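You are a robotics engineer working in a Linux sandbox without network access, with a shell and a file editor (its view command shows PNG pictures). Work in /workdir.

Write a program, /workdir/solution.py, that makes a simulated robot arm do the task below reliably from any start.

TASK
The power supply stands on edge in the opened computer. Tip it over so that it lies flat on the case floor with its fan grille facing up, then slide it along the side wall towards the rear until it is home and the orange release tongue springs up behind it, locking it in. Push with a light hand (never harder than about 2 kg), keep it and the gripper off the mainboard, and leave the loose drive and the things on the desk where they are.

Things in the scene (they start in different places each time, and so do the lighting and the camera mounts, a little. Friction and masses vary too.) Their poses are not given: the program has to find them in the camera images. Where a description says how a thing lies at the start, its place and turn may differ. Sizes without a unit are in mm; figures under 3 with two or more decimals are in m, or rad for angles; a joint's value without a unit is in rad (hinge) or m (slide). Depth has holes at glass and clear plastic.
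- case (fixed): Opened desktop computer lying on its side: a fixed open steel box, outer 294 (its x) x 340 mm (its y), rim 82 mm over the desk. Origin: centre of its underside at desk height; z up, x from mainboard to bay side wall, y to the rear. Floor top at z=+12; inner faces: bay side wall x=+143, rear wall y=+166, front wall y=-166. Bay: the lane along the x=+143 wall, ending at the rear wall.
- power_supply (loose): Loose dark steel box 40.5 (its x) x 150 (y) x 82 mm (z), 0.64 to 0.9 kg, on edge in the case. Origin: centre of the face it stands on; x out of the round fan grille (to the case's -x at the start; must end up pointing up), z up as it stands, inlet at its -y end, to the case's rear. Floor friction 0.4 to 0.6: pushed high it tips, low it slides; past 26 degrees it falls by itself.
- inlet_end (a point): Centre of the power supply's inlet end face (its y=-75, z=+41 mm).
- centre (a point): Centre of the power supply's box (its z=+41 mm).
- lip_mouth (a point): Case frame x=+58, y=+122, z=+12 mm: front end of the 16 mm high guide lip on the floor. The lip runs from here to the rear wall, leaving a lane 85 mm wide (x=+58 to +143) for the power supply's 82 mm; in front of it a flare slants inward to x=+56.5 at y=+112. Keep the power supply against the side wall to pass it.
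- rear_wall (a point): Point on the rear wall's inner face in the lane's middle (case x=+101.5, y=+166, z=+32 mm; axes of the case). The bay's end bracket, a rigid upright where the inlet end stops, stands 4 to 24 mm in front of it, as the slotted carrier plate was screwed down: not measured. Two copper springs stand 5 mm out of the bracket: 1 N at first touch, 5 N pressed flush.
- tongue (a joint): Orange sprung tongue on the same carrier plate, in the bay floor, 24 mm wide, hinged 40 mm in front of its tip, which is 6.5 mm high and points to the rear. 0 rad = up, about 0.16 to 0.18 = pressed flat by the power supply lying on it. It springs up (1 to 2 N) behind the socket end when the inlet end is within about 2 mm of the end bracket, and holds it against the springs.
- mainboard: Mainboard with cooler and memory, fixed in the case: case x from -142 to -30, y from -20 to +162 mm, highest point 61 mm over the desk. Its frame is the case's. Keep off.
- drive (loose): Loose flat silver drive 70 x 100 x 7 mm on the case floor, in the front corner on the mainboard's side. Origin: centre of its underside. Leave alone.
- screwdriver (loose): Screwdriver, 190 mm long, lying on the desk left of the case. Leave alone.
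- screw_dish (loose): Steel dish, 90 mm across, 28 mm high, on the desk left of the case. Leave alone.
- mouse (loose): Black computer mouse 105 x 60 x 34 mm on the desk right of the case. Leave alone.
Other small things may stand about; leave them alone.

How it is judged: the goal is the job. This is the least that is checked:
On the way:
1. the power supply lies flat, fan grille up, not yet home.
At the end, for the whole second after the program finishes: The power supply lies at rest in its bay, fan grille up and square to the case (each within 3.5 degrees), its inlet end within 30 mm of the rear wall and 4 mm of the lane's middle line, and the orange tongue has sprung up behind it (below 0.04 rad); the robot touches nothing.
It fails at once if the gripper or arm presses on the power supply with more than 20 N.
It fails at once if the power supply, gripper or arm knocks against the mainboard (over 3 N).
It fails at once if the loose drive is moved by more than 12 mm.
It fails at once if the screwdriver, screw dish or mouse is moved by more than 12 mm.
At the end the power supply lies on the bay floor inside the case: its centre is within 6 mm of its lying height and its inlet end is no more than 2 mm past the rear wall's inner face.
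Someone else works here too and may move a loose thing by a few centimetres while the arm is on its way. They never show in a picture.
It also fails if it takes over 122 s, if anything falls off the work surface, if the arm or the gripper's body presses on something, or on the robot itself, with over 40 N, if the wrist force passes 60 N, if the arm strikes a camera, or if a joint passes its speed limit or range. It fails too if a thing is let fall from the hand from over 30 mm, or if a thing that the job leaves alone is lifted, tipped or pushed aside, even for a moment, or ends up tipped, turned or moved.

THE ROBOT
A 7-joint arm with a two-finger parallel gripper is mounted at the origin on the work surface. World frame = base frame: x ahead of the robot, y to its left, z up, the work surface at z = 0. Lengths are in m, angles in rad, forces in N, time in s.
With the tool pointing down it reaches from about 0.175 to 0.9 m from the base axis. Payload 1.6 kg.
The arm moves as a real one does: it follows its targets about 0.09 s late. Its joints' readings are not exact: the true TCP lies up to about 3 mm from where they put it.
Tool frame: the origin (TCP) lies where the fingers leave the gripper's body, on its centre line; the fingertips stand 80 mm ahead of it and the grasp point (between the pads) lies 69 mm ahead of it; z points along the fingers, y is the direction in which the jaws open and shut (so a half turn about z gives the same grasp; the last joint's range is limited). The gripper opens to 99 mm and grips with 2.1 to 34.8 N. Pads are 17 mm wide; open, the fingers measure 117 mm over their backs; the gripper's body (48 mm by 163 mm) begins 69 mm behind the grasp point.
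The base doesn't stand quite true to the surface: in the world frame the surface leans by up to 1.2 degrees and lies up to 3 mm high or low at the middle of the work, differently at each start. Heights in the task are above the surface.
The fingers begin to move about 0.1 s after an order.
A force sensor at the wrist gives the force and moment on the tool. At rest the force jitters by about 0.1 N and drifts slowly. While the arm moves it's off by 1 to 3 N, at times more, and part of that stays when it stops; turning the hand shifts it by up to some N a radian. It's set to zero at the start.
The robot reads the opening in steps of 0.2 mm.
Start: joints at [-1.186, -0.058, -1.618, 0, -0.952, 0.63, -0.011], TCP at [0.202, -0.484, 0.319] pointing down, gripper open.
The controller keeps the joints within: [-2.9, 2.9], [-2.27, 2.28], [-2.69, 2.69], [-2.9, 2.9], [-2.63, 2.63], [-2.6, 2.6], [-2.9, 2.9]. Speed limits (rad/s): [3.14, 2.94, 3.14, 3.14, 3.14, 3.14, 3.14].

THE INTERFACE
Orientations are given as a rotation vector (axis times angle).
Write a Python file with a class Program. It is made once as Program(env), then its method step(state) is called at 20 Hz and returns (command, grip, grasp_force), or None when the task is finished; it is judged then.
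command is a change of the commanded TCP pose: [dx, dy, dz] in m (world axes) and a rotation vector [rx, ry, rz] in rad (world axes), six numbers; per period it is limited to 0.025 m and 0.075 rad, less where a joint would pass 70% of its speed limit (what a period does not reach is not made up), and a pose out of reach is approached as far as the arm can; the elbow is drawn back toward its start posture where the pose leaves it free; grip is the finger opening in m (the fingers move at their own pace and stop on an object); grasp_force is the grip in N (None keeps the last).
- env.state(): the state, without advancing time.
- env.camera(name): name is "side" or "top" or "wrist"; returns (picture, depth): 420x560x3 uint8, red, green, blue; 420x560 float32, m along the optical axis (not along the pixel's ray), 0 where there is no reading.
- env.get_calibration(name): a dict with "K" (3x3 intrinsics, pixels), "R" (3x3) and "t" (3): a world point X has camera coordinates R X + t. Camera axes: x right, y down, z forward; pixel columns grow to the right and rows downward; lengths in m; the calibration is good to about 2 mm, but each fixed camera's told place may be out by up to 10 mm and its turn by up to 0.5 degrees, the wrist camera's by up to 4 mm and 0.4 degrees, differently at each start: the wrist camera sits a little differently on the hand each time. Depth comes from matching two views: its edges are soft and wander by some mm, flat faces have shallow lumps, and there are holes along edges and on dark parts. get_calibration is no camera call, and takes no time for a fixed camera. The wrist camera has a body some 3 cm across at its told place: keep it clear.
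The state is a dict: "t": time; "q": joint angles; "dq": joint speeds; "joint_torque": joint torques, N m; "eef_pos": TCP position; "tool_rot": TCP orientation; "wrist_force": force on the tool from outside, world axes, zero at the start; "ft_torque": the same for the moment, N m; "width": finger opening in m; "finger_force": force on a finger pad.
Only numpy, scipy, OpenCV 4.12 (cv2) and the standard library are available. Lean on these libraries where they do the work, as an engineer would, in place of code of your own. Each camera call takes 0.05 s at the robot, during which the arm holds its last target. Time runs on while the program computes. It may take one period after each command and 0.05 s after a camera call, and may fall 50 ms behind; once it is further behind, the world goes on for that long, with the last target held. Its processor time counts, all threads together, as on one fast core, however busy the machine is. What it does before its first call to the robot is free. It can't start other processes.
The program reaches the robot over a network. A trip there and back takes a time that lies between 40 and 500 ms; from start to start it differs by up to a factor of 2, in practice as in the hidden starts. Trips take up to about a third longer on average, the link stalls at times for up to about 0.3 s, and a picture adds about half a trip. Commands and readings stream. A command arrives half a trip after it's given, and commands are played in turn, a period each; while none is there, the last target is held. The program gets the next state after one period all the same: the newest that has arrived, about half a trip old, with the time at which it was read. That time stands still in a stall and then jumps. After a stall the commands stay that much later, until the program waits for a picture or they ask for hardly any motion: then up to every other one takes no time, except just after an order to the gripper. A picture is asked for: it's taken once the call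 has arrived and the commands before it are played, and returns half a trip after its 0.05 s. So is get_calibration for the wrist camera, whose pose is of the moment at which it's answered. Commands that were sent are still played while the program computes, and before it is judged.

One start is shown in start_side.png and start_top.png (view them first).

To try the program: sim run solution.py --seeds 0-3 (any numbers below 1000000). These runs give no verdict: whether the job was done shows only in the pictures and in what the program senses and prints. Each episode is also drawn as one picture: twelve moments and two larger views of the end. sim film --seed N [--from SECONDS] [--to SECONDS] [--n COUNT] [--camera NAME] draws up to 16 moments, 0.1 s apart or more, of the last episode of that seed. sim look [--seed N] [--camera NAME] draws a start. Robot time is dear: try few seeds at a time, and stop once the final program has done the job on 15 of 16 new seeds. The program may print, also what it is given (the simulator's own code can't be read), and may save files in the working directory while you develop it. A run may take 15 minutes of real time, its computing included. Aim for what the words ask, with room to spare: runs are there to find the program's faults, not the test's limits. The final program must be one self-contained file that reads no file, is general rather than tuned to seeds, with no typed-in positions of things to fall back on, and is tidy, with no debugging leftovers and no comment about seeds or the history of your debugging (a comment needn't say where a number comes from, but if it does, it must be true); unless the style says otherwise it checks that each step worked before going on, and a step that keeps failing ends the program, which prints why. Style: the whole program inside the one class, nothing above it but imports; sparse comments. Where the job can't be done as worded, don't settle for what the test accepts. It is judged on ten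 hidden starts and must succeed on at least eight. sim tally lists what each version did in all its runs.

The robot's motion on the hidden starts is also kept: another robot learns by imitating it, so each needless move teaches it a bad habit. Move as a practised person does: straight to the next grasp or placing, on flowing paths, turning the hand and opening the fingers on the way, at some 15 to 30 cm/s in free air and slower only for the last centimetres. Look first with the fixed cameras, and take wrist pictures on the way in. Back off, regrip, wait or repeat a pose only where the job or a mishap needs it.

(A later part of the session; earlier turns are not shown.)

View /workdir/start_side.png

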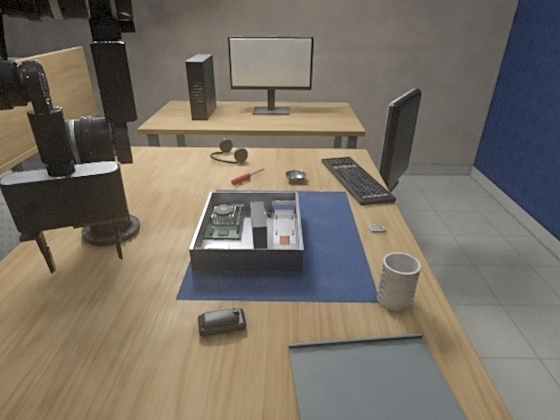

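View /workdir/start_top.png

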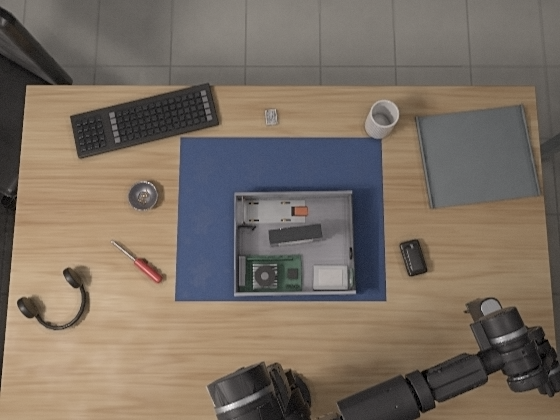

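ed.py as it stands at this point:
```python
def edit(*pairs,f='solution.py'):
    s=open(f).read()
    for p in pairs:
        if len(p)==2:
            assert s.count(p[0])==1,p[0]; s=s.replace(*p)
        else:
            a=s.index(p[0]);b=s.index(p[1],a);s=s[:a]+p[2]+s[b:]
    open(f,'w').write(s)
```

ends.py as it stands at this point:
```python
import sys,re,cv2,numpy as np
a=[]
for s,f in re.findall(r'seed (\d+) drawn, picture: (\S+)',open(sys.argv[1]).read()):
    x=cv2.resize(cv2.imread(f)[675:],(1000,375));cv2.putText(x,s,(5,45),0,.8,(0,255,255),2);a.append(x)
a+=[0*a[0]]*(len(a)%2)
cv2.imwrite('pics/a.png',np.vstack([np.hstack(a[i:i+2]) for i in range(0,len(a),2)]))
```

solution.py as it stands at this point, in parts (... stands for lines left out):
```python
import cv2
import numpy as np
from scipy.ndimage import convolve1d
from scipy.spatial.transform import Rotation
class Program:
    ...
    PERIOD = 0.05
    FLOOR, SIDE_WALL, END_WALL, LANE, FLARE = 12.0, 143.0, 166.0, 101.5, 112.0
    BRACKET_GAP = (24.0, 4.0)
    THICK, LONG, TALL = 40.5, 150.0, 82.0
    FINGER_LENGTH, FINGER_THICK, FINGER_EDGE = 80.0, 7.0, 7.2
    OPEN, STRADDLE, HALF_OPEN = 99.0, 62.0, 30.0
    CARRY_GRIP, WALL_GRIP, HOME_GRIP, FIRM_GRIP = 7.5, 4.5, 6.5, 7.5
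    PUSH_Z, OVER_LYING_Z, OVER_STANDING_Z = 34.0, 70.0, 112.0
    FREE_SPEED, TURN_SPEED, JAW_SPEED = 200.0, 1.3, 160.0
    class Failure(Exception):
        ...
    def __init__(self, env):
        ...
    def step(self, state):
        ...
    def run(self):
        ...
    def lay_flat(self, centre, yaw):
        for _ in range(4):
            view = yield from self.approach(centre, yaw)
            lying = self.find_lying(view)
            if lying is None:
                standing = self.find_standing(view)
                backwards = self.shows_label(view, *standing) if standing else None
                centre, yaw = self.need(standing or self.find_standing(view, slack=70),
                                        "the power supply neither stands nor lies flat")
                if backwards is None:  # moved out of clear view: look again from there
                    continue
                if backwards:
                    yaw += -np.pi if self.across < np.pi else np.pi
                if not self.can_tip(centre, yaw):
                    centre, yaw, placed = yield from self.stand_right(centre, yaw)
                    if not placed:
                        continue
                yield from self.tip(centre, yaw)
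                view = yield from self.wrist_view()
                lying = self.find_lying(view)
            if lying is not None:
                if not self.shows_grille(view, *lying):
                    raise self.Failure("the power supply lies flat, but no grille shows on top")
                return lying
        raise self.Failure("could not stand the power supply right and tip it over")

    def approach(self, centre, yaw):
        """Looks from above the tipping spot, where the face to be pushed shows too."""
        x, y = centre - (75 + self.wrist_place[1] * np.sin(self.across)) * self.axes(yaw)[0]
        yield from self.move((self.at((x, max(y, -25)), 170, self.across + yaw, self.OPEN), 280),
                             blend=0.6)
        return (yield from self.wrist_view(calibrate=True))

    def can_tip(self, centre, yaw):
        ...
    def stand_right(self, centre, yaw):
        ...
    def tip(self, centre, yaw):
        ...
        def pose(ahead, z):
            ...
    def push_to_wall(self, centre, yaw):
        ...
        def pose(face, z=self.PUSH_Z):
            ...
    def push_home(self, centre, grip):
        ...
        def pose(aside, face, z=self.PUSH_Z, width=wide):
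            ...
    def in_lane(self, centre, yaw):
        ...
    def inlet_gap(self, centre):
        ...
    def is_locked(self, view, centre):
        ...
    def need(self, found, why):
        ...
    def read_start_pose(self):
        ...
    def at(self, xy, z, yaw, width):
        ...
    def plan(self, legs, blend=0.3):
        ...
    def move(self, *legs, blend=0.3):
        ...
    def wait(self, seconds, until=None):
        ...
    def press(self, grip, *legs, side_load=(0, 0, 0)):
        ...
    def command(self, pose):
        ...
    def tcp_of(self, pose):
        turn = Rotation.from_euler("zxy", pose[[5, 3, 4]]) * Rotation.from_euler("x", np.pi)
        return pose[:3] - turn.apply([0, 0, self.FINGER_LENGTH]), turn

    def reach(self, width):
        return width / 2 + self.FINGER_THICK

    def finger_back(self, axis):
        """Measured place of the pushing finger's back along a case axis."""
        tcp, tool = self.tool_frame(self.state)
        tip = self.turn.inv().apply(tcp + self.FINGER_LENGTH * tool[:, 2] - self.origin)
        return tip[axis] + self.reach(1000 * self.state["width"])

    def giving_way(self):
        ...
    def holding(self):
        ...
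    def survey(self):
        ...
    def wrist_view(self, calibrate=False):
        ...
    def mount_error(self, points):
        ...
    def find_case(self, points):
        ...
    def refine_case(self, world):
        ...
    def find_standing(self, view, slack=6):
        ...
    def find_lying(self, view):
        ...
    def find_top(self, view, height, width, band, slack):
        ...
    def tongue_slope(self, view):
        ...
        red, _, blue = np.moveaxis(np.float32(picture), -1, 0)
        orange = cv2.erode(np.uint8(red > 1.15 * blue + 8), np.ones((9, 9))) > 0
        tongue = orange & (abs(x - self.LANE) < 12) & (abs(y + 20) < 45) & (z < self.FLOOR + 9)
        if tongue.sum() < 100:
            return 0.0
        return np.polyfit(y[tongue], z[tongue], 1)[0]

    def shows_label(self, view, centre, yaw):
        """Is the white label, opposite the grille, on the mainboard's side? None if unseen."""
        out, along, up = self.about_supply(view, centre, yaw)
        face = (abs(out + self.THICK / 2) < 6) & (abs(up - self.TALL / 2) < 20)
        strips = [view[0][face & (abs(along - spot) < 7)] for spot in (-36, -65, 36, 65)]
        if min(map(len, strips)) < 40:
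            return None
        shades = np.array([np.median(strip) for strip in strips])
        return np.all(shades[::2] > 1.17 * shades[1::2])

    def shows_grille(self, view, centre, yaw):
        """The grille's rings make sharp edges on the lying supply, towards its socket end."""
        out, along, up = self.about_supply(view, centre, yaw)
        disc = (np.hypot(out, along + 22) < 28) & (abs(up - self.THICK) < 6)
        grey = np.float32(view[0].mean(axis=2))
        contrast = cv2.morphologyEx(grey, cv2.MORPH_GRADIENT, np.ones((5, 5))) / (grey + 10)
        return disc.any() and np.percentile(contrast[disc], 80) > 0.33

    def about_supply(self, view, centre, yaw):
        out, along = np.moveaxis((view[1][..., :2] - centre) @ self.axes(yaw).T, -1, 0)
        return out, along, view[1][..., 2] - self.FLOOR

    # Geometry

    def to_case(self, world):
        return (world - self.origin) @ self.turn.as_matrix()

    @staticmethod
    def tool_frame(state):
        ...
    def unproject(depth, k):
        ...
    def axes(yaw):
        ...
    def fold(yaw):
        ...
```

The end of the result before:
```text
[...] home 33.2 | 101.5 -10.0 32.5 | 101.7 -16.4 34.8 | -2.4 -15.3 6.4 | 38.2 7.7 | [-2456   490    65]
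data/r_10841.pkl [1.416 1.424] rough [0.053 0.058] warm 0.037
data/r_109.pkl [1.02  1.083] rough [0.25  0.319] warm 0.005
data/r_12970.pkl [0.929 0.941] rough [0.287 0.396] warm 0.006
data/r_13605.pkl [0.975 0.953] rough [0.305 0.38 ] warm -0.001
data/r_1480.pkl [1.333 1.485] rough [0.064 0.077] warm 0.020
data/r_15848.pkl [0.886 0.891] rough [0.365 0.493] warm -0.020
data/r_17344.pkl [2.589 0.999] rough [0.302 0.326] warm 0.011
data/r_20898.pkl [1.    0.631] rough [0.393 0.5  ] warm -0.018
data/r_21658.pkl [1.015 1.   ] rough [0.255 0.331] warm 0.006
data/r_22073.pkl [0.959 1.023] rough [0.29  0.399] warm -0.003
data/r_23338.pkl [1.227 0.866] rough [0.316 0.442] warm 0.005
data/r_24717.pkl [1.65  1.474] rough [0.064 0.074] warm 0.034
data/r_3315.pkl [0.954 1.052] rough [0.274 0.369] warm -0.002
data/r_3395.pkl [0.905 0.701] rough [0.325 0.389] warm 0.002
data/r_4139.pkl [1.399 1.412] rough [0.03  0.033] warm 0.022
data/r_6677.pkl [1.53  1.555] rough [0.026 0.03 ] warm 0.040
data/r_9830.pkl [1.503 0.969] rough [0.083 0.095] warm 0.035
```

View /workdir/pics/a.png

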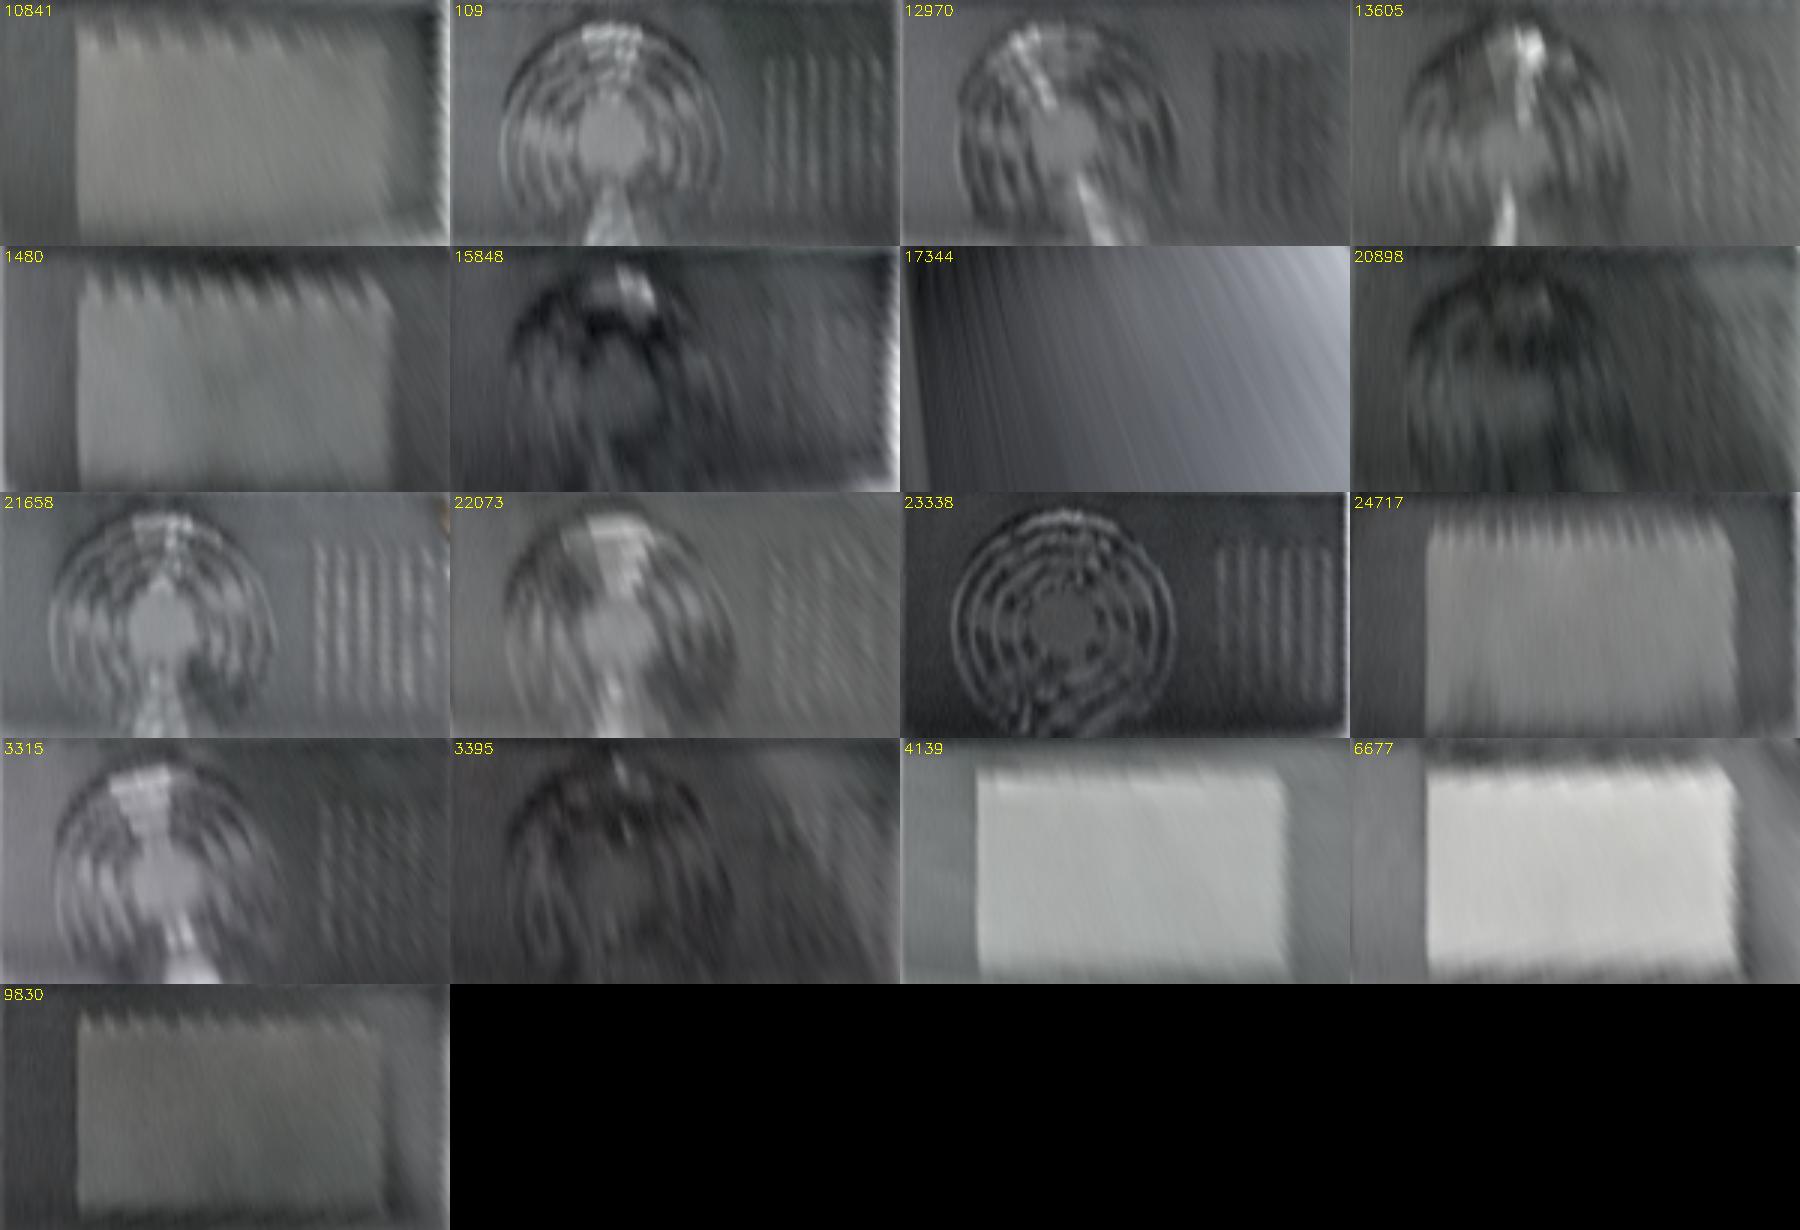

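```bash
cd /workdir; python3 - <<'E'
from ed import edit
edit(
('backwards = self.shows_label(view, *standing) if standing else None','grille = self.shows_grille(view, *standing, upright=True) if standing else None'),
('if backwards is None:','if grille is None:'),
('                if backwards:\n','                if not grille:  # it stands end for end\n'),
('self.shows_grille(view, *lying)','self.shows_grille(view, *lying, upright=False)'),
('(75 + self.wrist_place','(82 + self.wrist_place'),
('    def shows_label','    # Geometry','''    def shows_grille(self, view, centre, yaw, upright):
        """Has the broad face in view the grille's rings, not the plain label? None if unseen."""
        picture, points = view
        out, along = np.moveaxis((points[..., :2] - centre) @ self.axes(yaw).T, -1, 0)
        up = points[..., 2] - self.FLOOR
        if upright:
            off_face, across = out + self.THICK / 2, up - self.TALL / 2
        else:
            off_face, across = up - self.THICK, out
        patch = (abs(off_face) < 6) & (abs(across) < 15) & (abs(along + 20) < 24)
        if patch.sum() < 200:
            return None
        grey = np.float32(picture.mean(axis=2))
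        contrast = cv2.morphologyEx(grey, cv2.MORPH_GRADIENT, np.ones((7, 3))) / (grey + 10)
        return np.median(contrast[patch]) > 0.17

'''))
edit(('    def shows_grille','    def finger_back','    def shows_grille(s,*a,upright): return s.spy(super().shows_grille,*a,upright)\n'),f='dbg_tail.py')
E
cat solution.py dbg_tail.py > dbg.py; python3 - <<'E'
import pickle,glob,dbg
p=dbg.Program.__new__(dbg.Program);b=dbg.Base(None)
for f in sorted(glob.glob('data/r_*')):
    L,V=pickle.load(open(f,'rb'));print(f)
    for v in V[:2]:
        s=b.find_standing(v);print('   ',bool(s),end=' ');p.shows_grille(v,*(s or b.find_lying(v)),upright=bool(s))
E
cp dbg.py exp.py; cat >> exp.py <<'E'
def run(s):
    s.read_start_pose(); c,y=s.survey(); c,y=yield from s.lay_flat(c,y); c=yield from s.push_to_wall(c,y)
    yield from s.push_home(c,6.5)
    P=lambda x,f,z:s.at((x,f-29),z,np.pi,44)
    for x,dxs in ((92,(-4,-8,0)),(116,(0,))):
        yield from s.move((P(x,0,70),150),(P(x,2,33),100),(P(x,19,33),20))
        for dx in dxs:
            yield from s.move((P(x+dx,19,32),10))
            v=yield from s.wrist_view(); yield from s.wait(.1); print(x,dx,s.turn.inv().apply(s.state['wrist_force']),'%.2f'%s.finger_back(1),s.L[-1][1][4:7],end=' '); s.tongue_slope(v)
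        yield from s.move((P(x,-3,34),50),(P(x,-4,70),100))
Program.run=run
E
sim run exp.py --seeds 2006
```

```text
data/r_10841.pkl
    True shows_grille False [(316, 0.06)]
    False shows_grille True [(3524, 0.52)]
data/r_109.pkl
    True shows_grille True [(640, 0.34)]
    False shows_grille True [(4028, 0.48)]
data/r_12970.pkl
    True shows_grille True [(489, 0.4)]
    False shows_grille True [(4072, 0.56)]
data/r_13605.pkl
    True shows_grille True [(363, 0.38)]
    False shows_grille True [(4169, 0.41)]
data/r_1480.pkl
    True shows_grille False [(324, 0.08)]
    False shows_grille True [(3511, 0.35)]
data/r_15848.pkl
    True shows_grille True [(338, 0.46)]
    False shows_grille True [(4126, 0.5)]
data/r_17344.pkl
    True shows_grille None []
    True shows_grille True [(421, 0.4)]
data/r_20898.pkl
    True shows_grille True [(341, 0.47)]
    False shows_grille True [(4204, 0.29)]
data/r_21658.pkl
    True shows_grille True [(552, 0.33)]
    False shows_grille True [(4106, 0.49)]
data/r_22073.pkl
    True shows_grille True [(428, 0.4)]
    False shows_grille True [(4166, 0.41)]
data/r_23338.pkl
    True shows_grille True [(897, 0.46)]
    False shows_grille True [(4092, 0.61)]
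data/r_24717.pkl
    True shows_grille False [(398, 0.07)]
    False shows_grille True [(3489, 0.5)]
data/r_3315.pkl
    True shows_grille True [(420, 0.36)]
    False shows_grille True [(4182, 0.44)]
data/r_3395.pkl
    True shows_grille True [(359, 0.4)]
    False shows_grille True [(4130, 0.55)]
data/r_4139.pkl
    True shows_grille False [(378, 0.03)]
    False shows_grille True [(3485, 0.54)]
data/r_6677.pkl
    True shows_grille False [(357, 0.03)]
    False shows_grille True [(3479, 0.54)]
data/r_9830.pkl
    True shows_grille False [(495, 0.09)]
    False shows_grille False [(4190, 0.03)]
seed 2006: ran (30.44 s, 0.05 s of it while the program computed)
  peaks (forces smoothed over 0.04 s; joint_speed as a share of its limit): {'wrist_N': 15.42, 'joint_speed': 0.46}
  printed:
    top 82.0 [11.2 17.1] 1.3 deg; [floor 12.0 dq 0.007 dt 0.5] top 82.0 [14.4 15.5] -0.1 deg; shows_grille True [(375, 0.42)]
    [floor 12.0 dq 0.004 dt 0.5] top 40.5 [75.2 15.3] -0.4 deg; shows_grille True [(4136, 0.5)]
    back 0 60.7; back 1 9.6; [floor 12.1 dq 0.002 dt 0.5] back 1 9.6; 92 -4 [  3.7 -13.2   0.1] 9.62 [ 91.5 -14.7  33.9] tongue 0.000
    [floor 12.1 dq 0.002 dt 0.5] back 1 9.0; 92 -8 [  3.9 -13.2  -0.3] 9.01 [ 87.9 -14.6  33.9] tongue 0.000
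    [floor 12.1 dq 0.001 dt 0.6] back 1 9.6; 92 0 [ -3.  -13.1   6.6] 9.61 [ 91.6 -14.3  33.8] tongue 0.000
    [floor 12.3 dq 0.002 dt 0.5] back 1 10.0; 116 0 [ -3.3 -13.1   7.3] 9.99 [116.2 -15.4  34. ] tongue 0.000
     approach t=0.0 F=2.0 ff=0.0 | tip t=3.8 F=2.1 ff=0.8 | push_to_wall t=7.0 F=3.9 ff=1.6 | push_home t=9.5 F=15.5 ff=6.7 | id 15848
seed 2006 drawn, picture: /workdir/pics/film_45_2006.png
1 run
```

```bash
cd /workdir; sim run solution.py --seeds 2003,3000-3006 > b1.txt; grep -v drawn b1.txt; python3 ends.py b1.txt
```

View /workdir/pics/a.png

```text
seed 2003: ran (26.01 s)
  peaks (forces smoothed over 0.04 s; joint_speed as a share of its limit): {'wrist_N': 13.12, 'joint_speed': 0.41}
  printed:
    The power supply is home and the tongue is up.
seed 3000: ran (18.61 s)
  peaks (forces smoothed over 0.04 s; joint_speed as a share of its limit): {'wrist_N': 13.09, 'joint_speed': 0.45}
  printed:
    The power supply is home and the tongue is up.
seed 3001: ran (24.75 s)
  peaks (forces smoothed over 0.04 s; joint_speed as a share of its limit): {'wrist_N': 13.19, 'joint_speed': 0.42}
  printed:
    The power supply is home and the tongue is up.
seed 3002: ran (20.12 s, 0.05 s of it while the program computed)
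  peaks (forces smoothed over 0.04 s; joint_speed as a share of its limit): {'wrist_N': 13.81, 'joint_speed': 0.47}
  printed:
    The power supply is home and the tongue is up.
seed 3003: ran (18.81 s)
  peaks (forces smoothed over 0.04 s; joint_speed as a share of its limit): {'wrist_N': 13.22, 'joint_speed': 0.46}
  printed:
    The power supply is home and the tongue is up.
seed 3004: ran (24.82 s, 0.05 s of it while the program computed)
  peaks (forces smoothed over 0.04 s; joint_speed as a share of its limit): {'wrist_N': 13.2, 'joint_speed': 0.43}
  printed:
    The power supply is home and the tongue is up.
seed 3005: ran (20.4 s)
  peaks (forces smoothed over 0.04 s; joint_speed as a share of its limit): {'wrist_N': 13.37, 'joint_speed': 0.46}
  printed:
    The power supply is home and the tongue is up.
seed 3006: ran (18.3 s)
  peaks (forces smoothed over 0.04 s; joint_speed as a share of its limit): {'wrist_N': 13.17, 'joint_speed': 0.46}
  printed:
    The power supply is home and the tongue is up.
8 run
```

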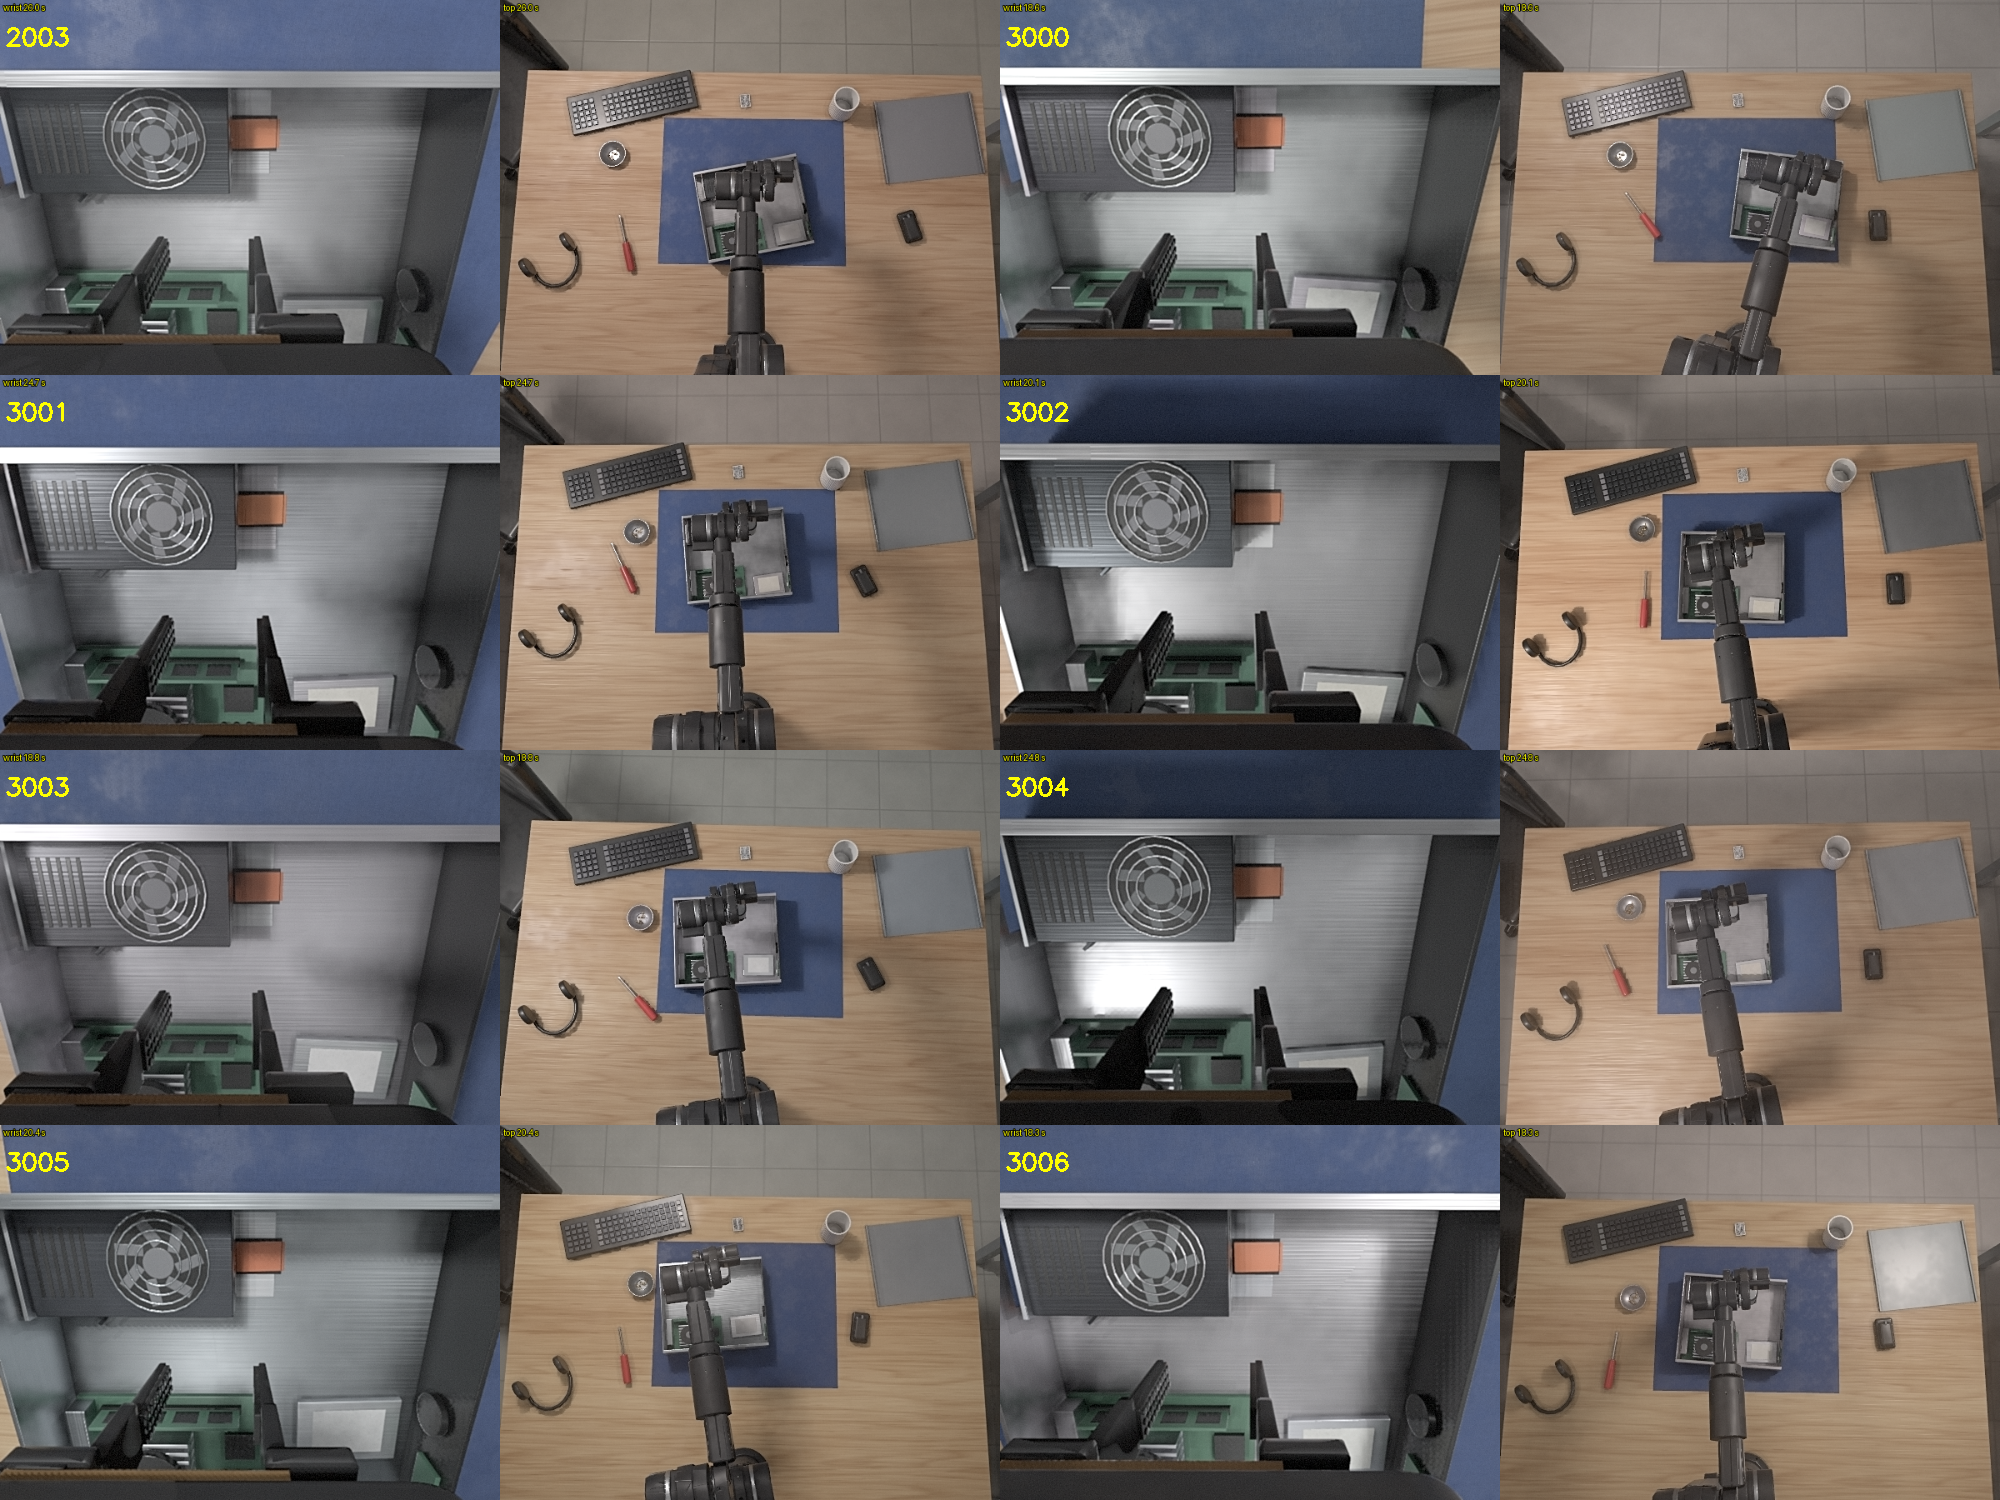

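```bash
cd /workdir; sim run solution.py --seeds 3007-3015 > b2.txt; grep -v drawn b2.txt; python3 ends.py b2.txt; sim tally
```

View /workdir/pics/a.png

```text
seed 3007: ran (25.23 s, 0.05 s of it while the program computed)
  peaks (forces smoothed over 0.04 s; joint_speed as a share of its limit): {'wrist_N': 13.16, 'joint_speed': 0.41}
  printed:
    The power supply is home and the tongue is up.
seed 3008: ran (19.95 s)
  peaks (forces smoothed over 0.04 s; joint_speed as a share of its limit): {'wrist_N': 13.41, 'joint_speed': 0.47}
  printed:
    The power supply is home and the tongue is up.
seed 3009: ran (18.47 s)
  peaks (forces smoothed over 0.04 s; joint_speed as a share of its limit): {'wrist_N': 13.22, 'joint_speed': 0.45}
  printed:
    The power supply is home and the tongue is up.
seed 3010: ran (19.4 s)
  peaks (forces smoothed over 0.04 s; joint_speed as a share of its limit): {'wrist_N': 13.27, 'joint_speed': 0.45}
  printed:
    The power supply is home and the tongue is up.
seed 3011: ran (25.55 s)
  peaks (forces smoothed over 0.04 s; joint_speed as a share of its limit): {'wrist_N': 13.15, 'joint_speed': 0.47}
  printed:
    The power supply is home and the tongue is up.
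seed 3012: ran (17.67 s)
  peaks (forces smoothed over 0.04 s; joint_speed as a share of its limit): {'wrist_N': 13.22, 'joint_speed': 0.46}
  printed:
    The power supply is home and the tongue is up.
seed 3013: ran (18.05 s)
  peaks (forces smoothed over 0.04 s; joint_speed as a share of its limit): {'wrist_N': 13.59, 'joint_speed': 0.45}
  printed:
    The power supply is home and the tongue is up.
seed 3014: ran (18.79 s, 0.05 s of it while the program computed)
  peaks (forces smoothed over 0.04 s; joint_speed as a share of its limit): {'wrist_N': 13.05, 'joint_speed': 0.45}
  printed:
    The power supply is home and the tongue is up.
seed 3015: ran (23.26 s)
  peaks (forces smoothed over 0.04 s; joint_speed as a share of its limit): {'wrist_N': 13.58, 'joint_speed': 0.45}
  printed:
    The power supply is home and the tongue is up.
9 run
versions 1-3: 11 runs
version 4, dbg.py: 2 runs, on seeds 2-3; peak wrist force 8 N, highest fall 0 mm, largest shift of a thing to be left alone 0 mm
version 5, dbg.py: 3 runs, on seeds 0-2; peak wrist force 16 N, highest fall 0 mm, largest shift of a thing to be left alone 0 mm
version 6, dbg.py: 4 runs, on seeds 1-4; peak wrist force 16 N, highest fall 0 mm, largest shift of a thing to be left alone 0 mm
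version 7, dbg.py: 4 runs, on seeds 3,13,26,37; peak wrist force 16 N, highest fall 0 mm, largest shift of a thing to be left alone 0 mm
version 8, exp.py: 1 runs, on seeds 13; peak wrist force 1 N, highest fall 0 mm, largest shift of a thing to be left alone 0 mm
version 9, exp.py: 1 runs, on seeds 13; peak wrist force 17 N, highest fall 0 mm, largest shift of a thing to be left alone 0 mm
version 10, dbg.py: 6 runs, on seeds 100-105; peak wrist force 14 N, highest fall 0 mm, largest shift of a thing to be left alone 0 mm
version 11, exp.py: 2 runs, on seeds 2,29; peak wrist force 14 N, highest fall 0 mm, largest shift of a thing to be left alone 0 mm
version 12, solution.py: 8 runs, on seeds 2000-2007; peak wrist force 16 N, highest fall 0 mm, largest shift of a thing to be left alone 0 mm
version 13, dbg.py: 2 runs, on seeds 2003,2006; peak wrist force 16 N, highest fall 0 mm, largest shift of a thing to be left alone 0 mm
version 14, exp.py: 1 runs, on seeds 2006; peak wrist force 15 N, highest fall 0 mm, largest shift of a thing to be left alone 0 mm
version 15, solution.py as it stands: 17 runs, on seeds 2003,3000-3015; peak wrist force 14 N, highest fall 0 mm, largest shift of a thing to be left alone 0 mm
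```

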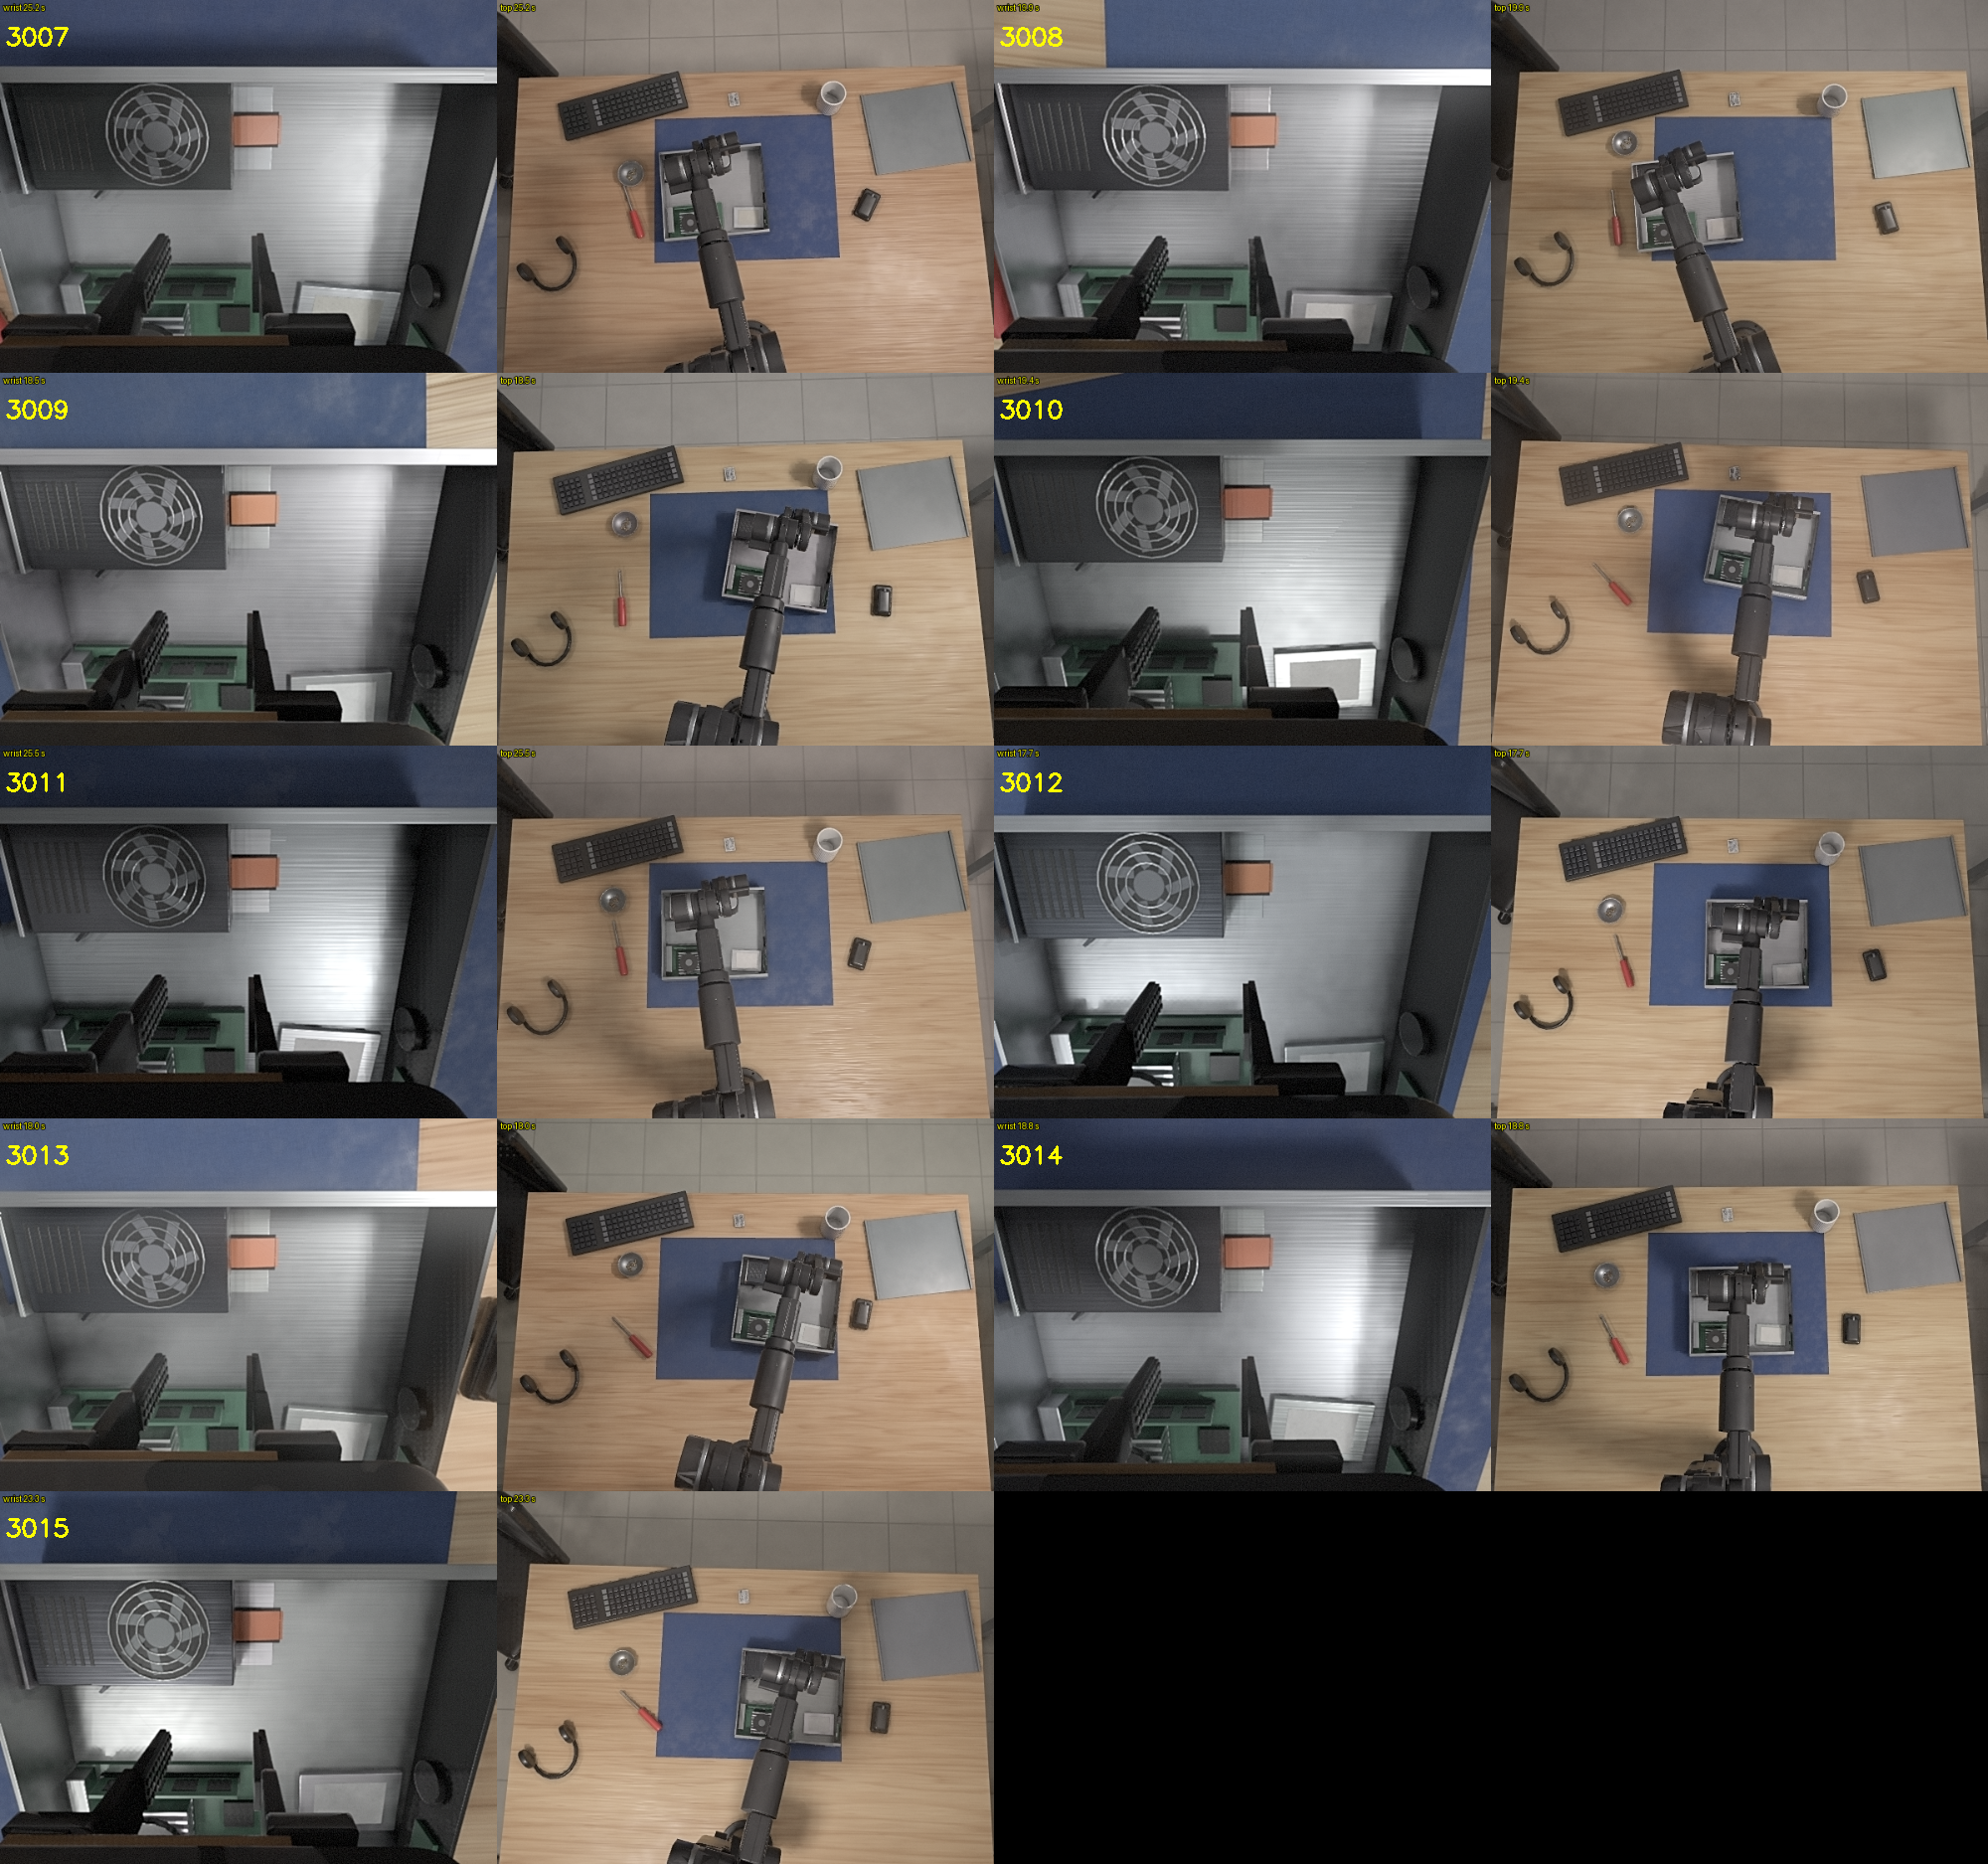

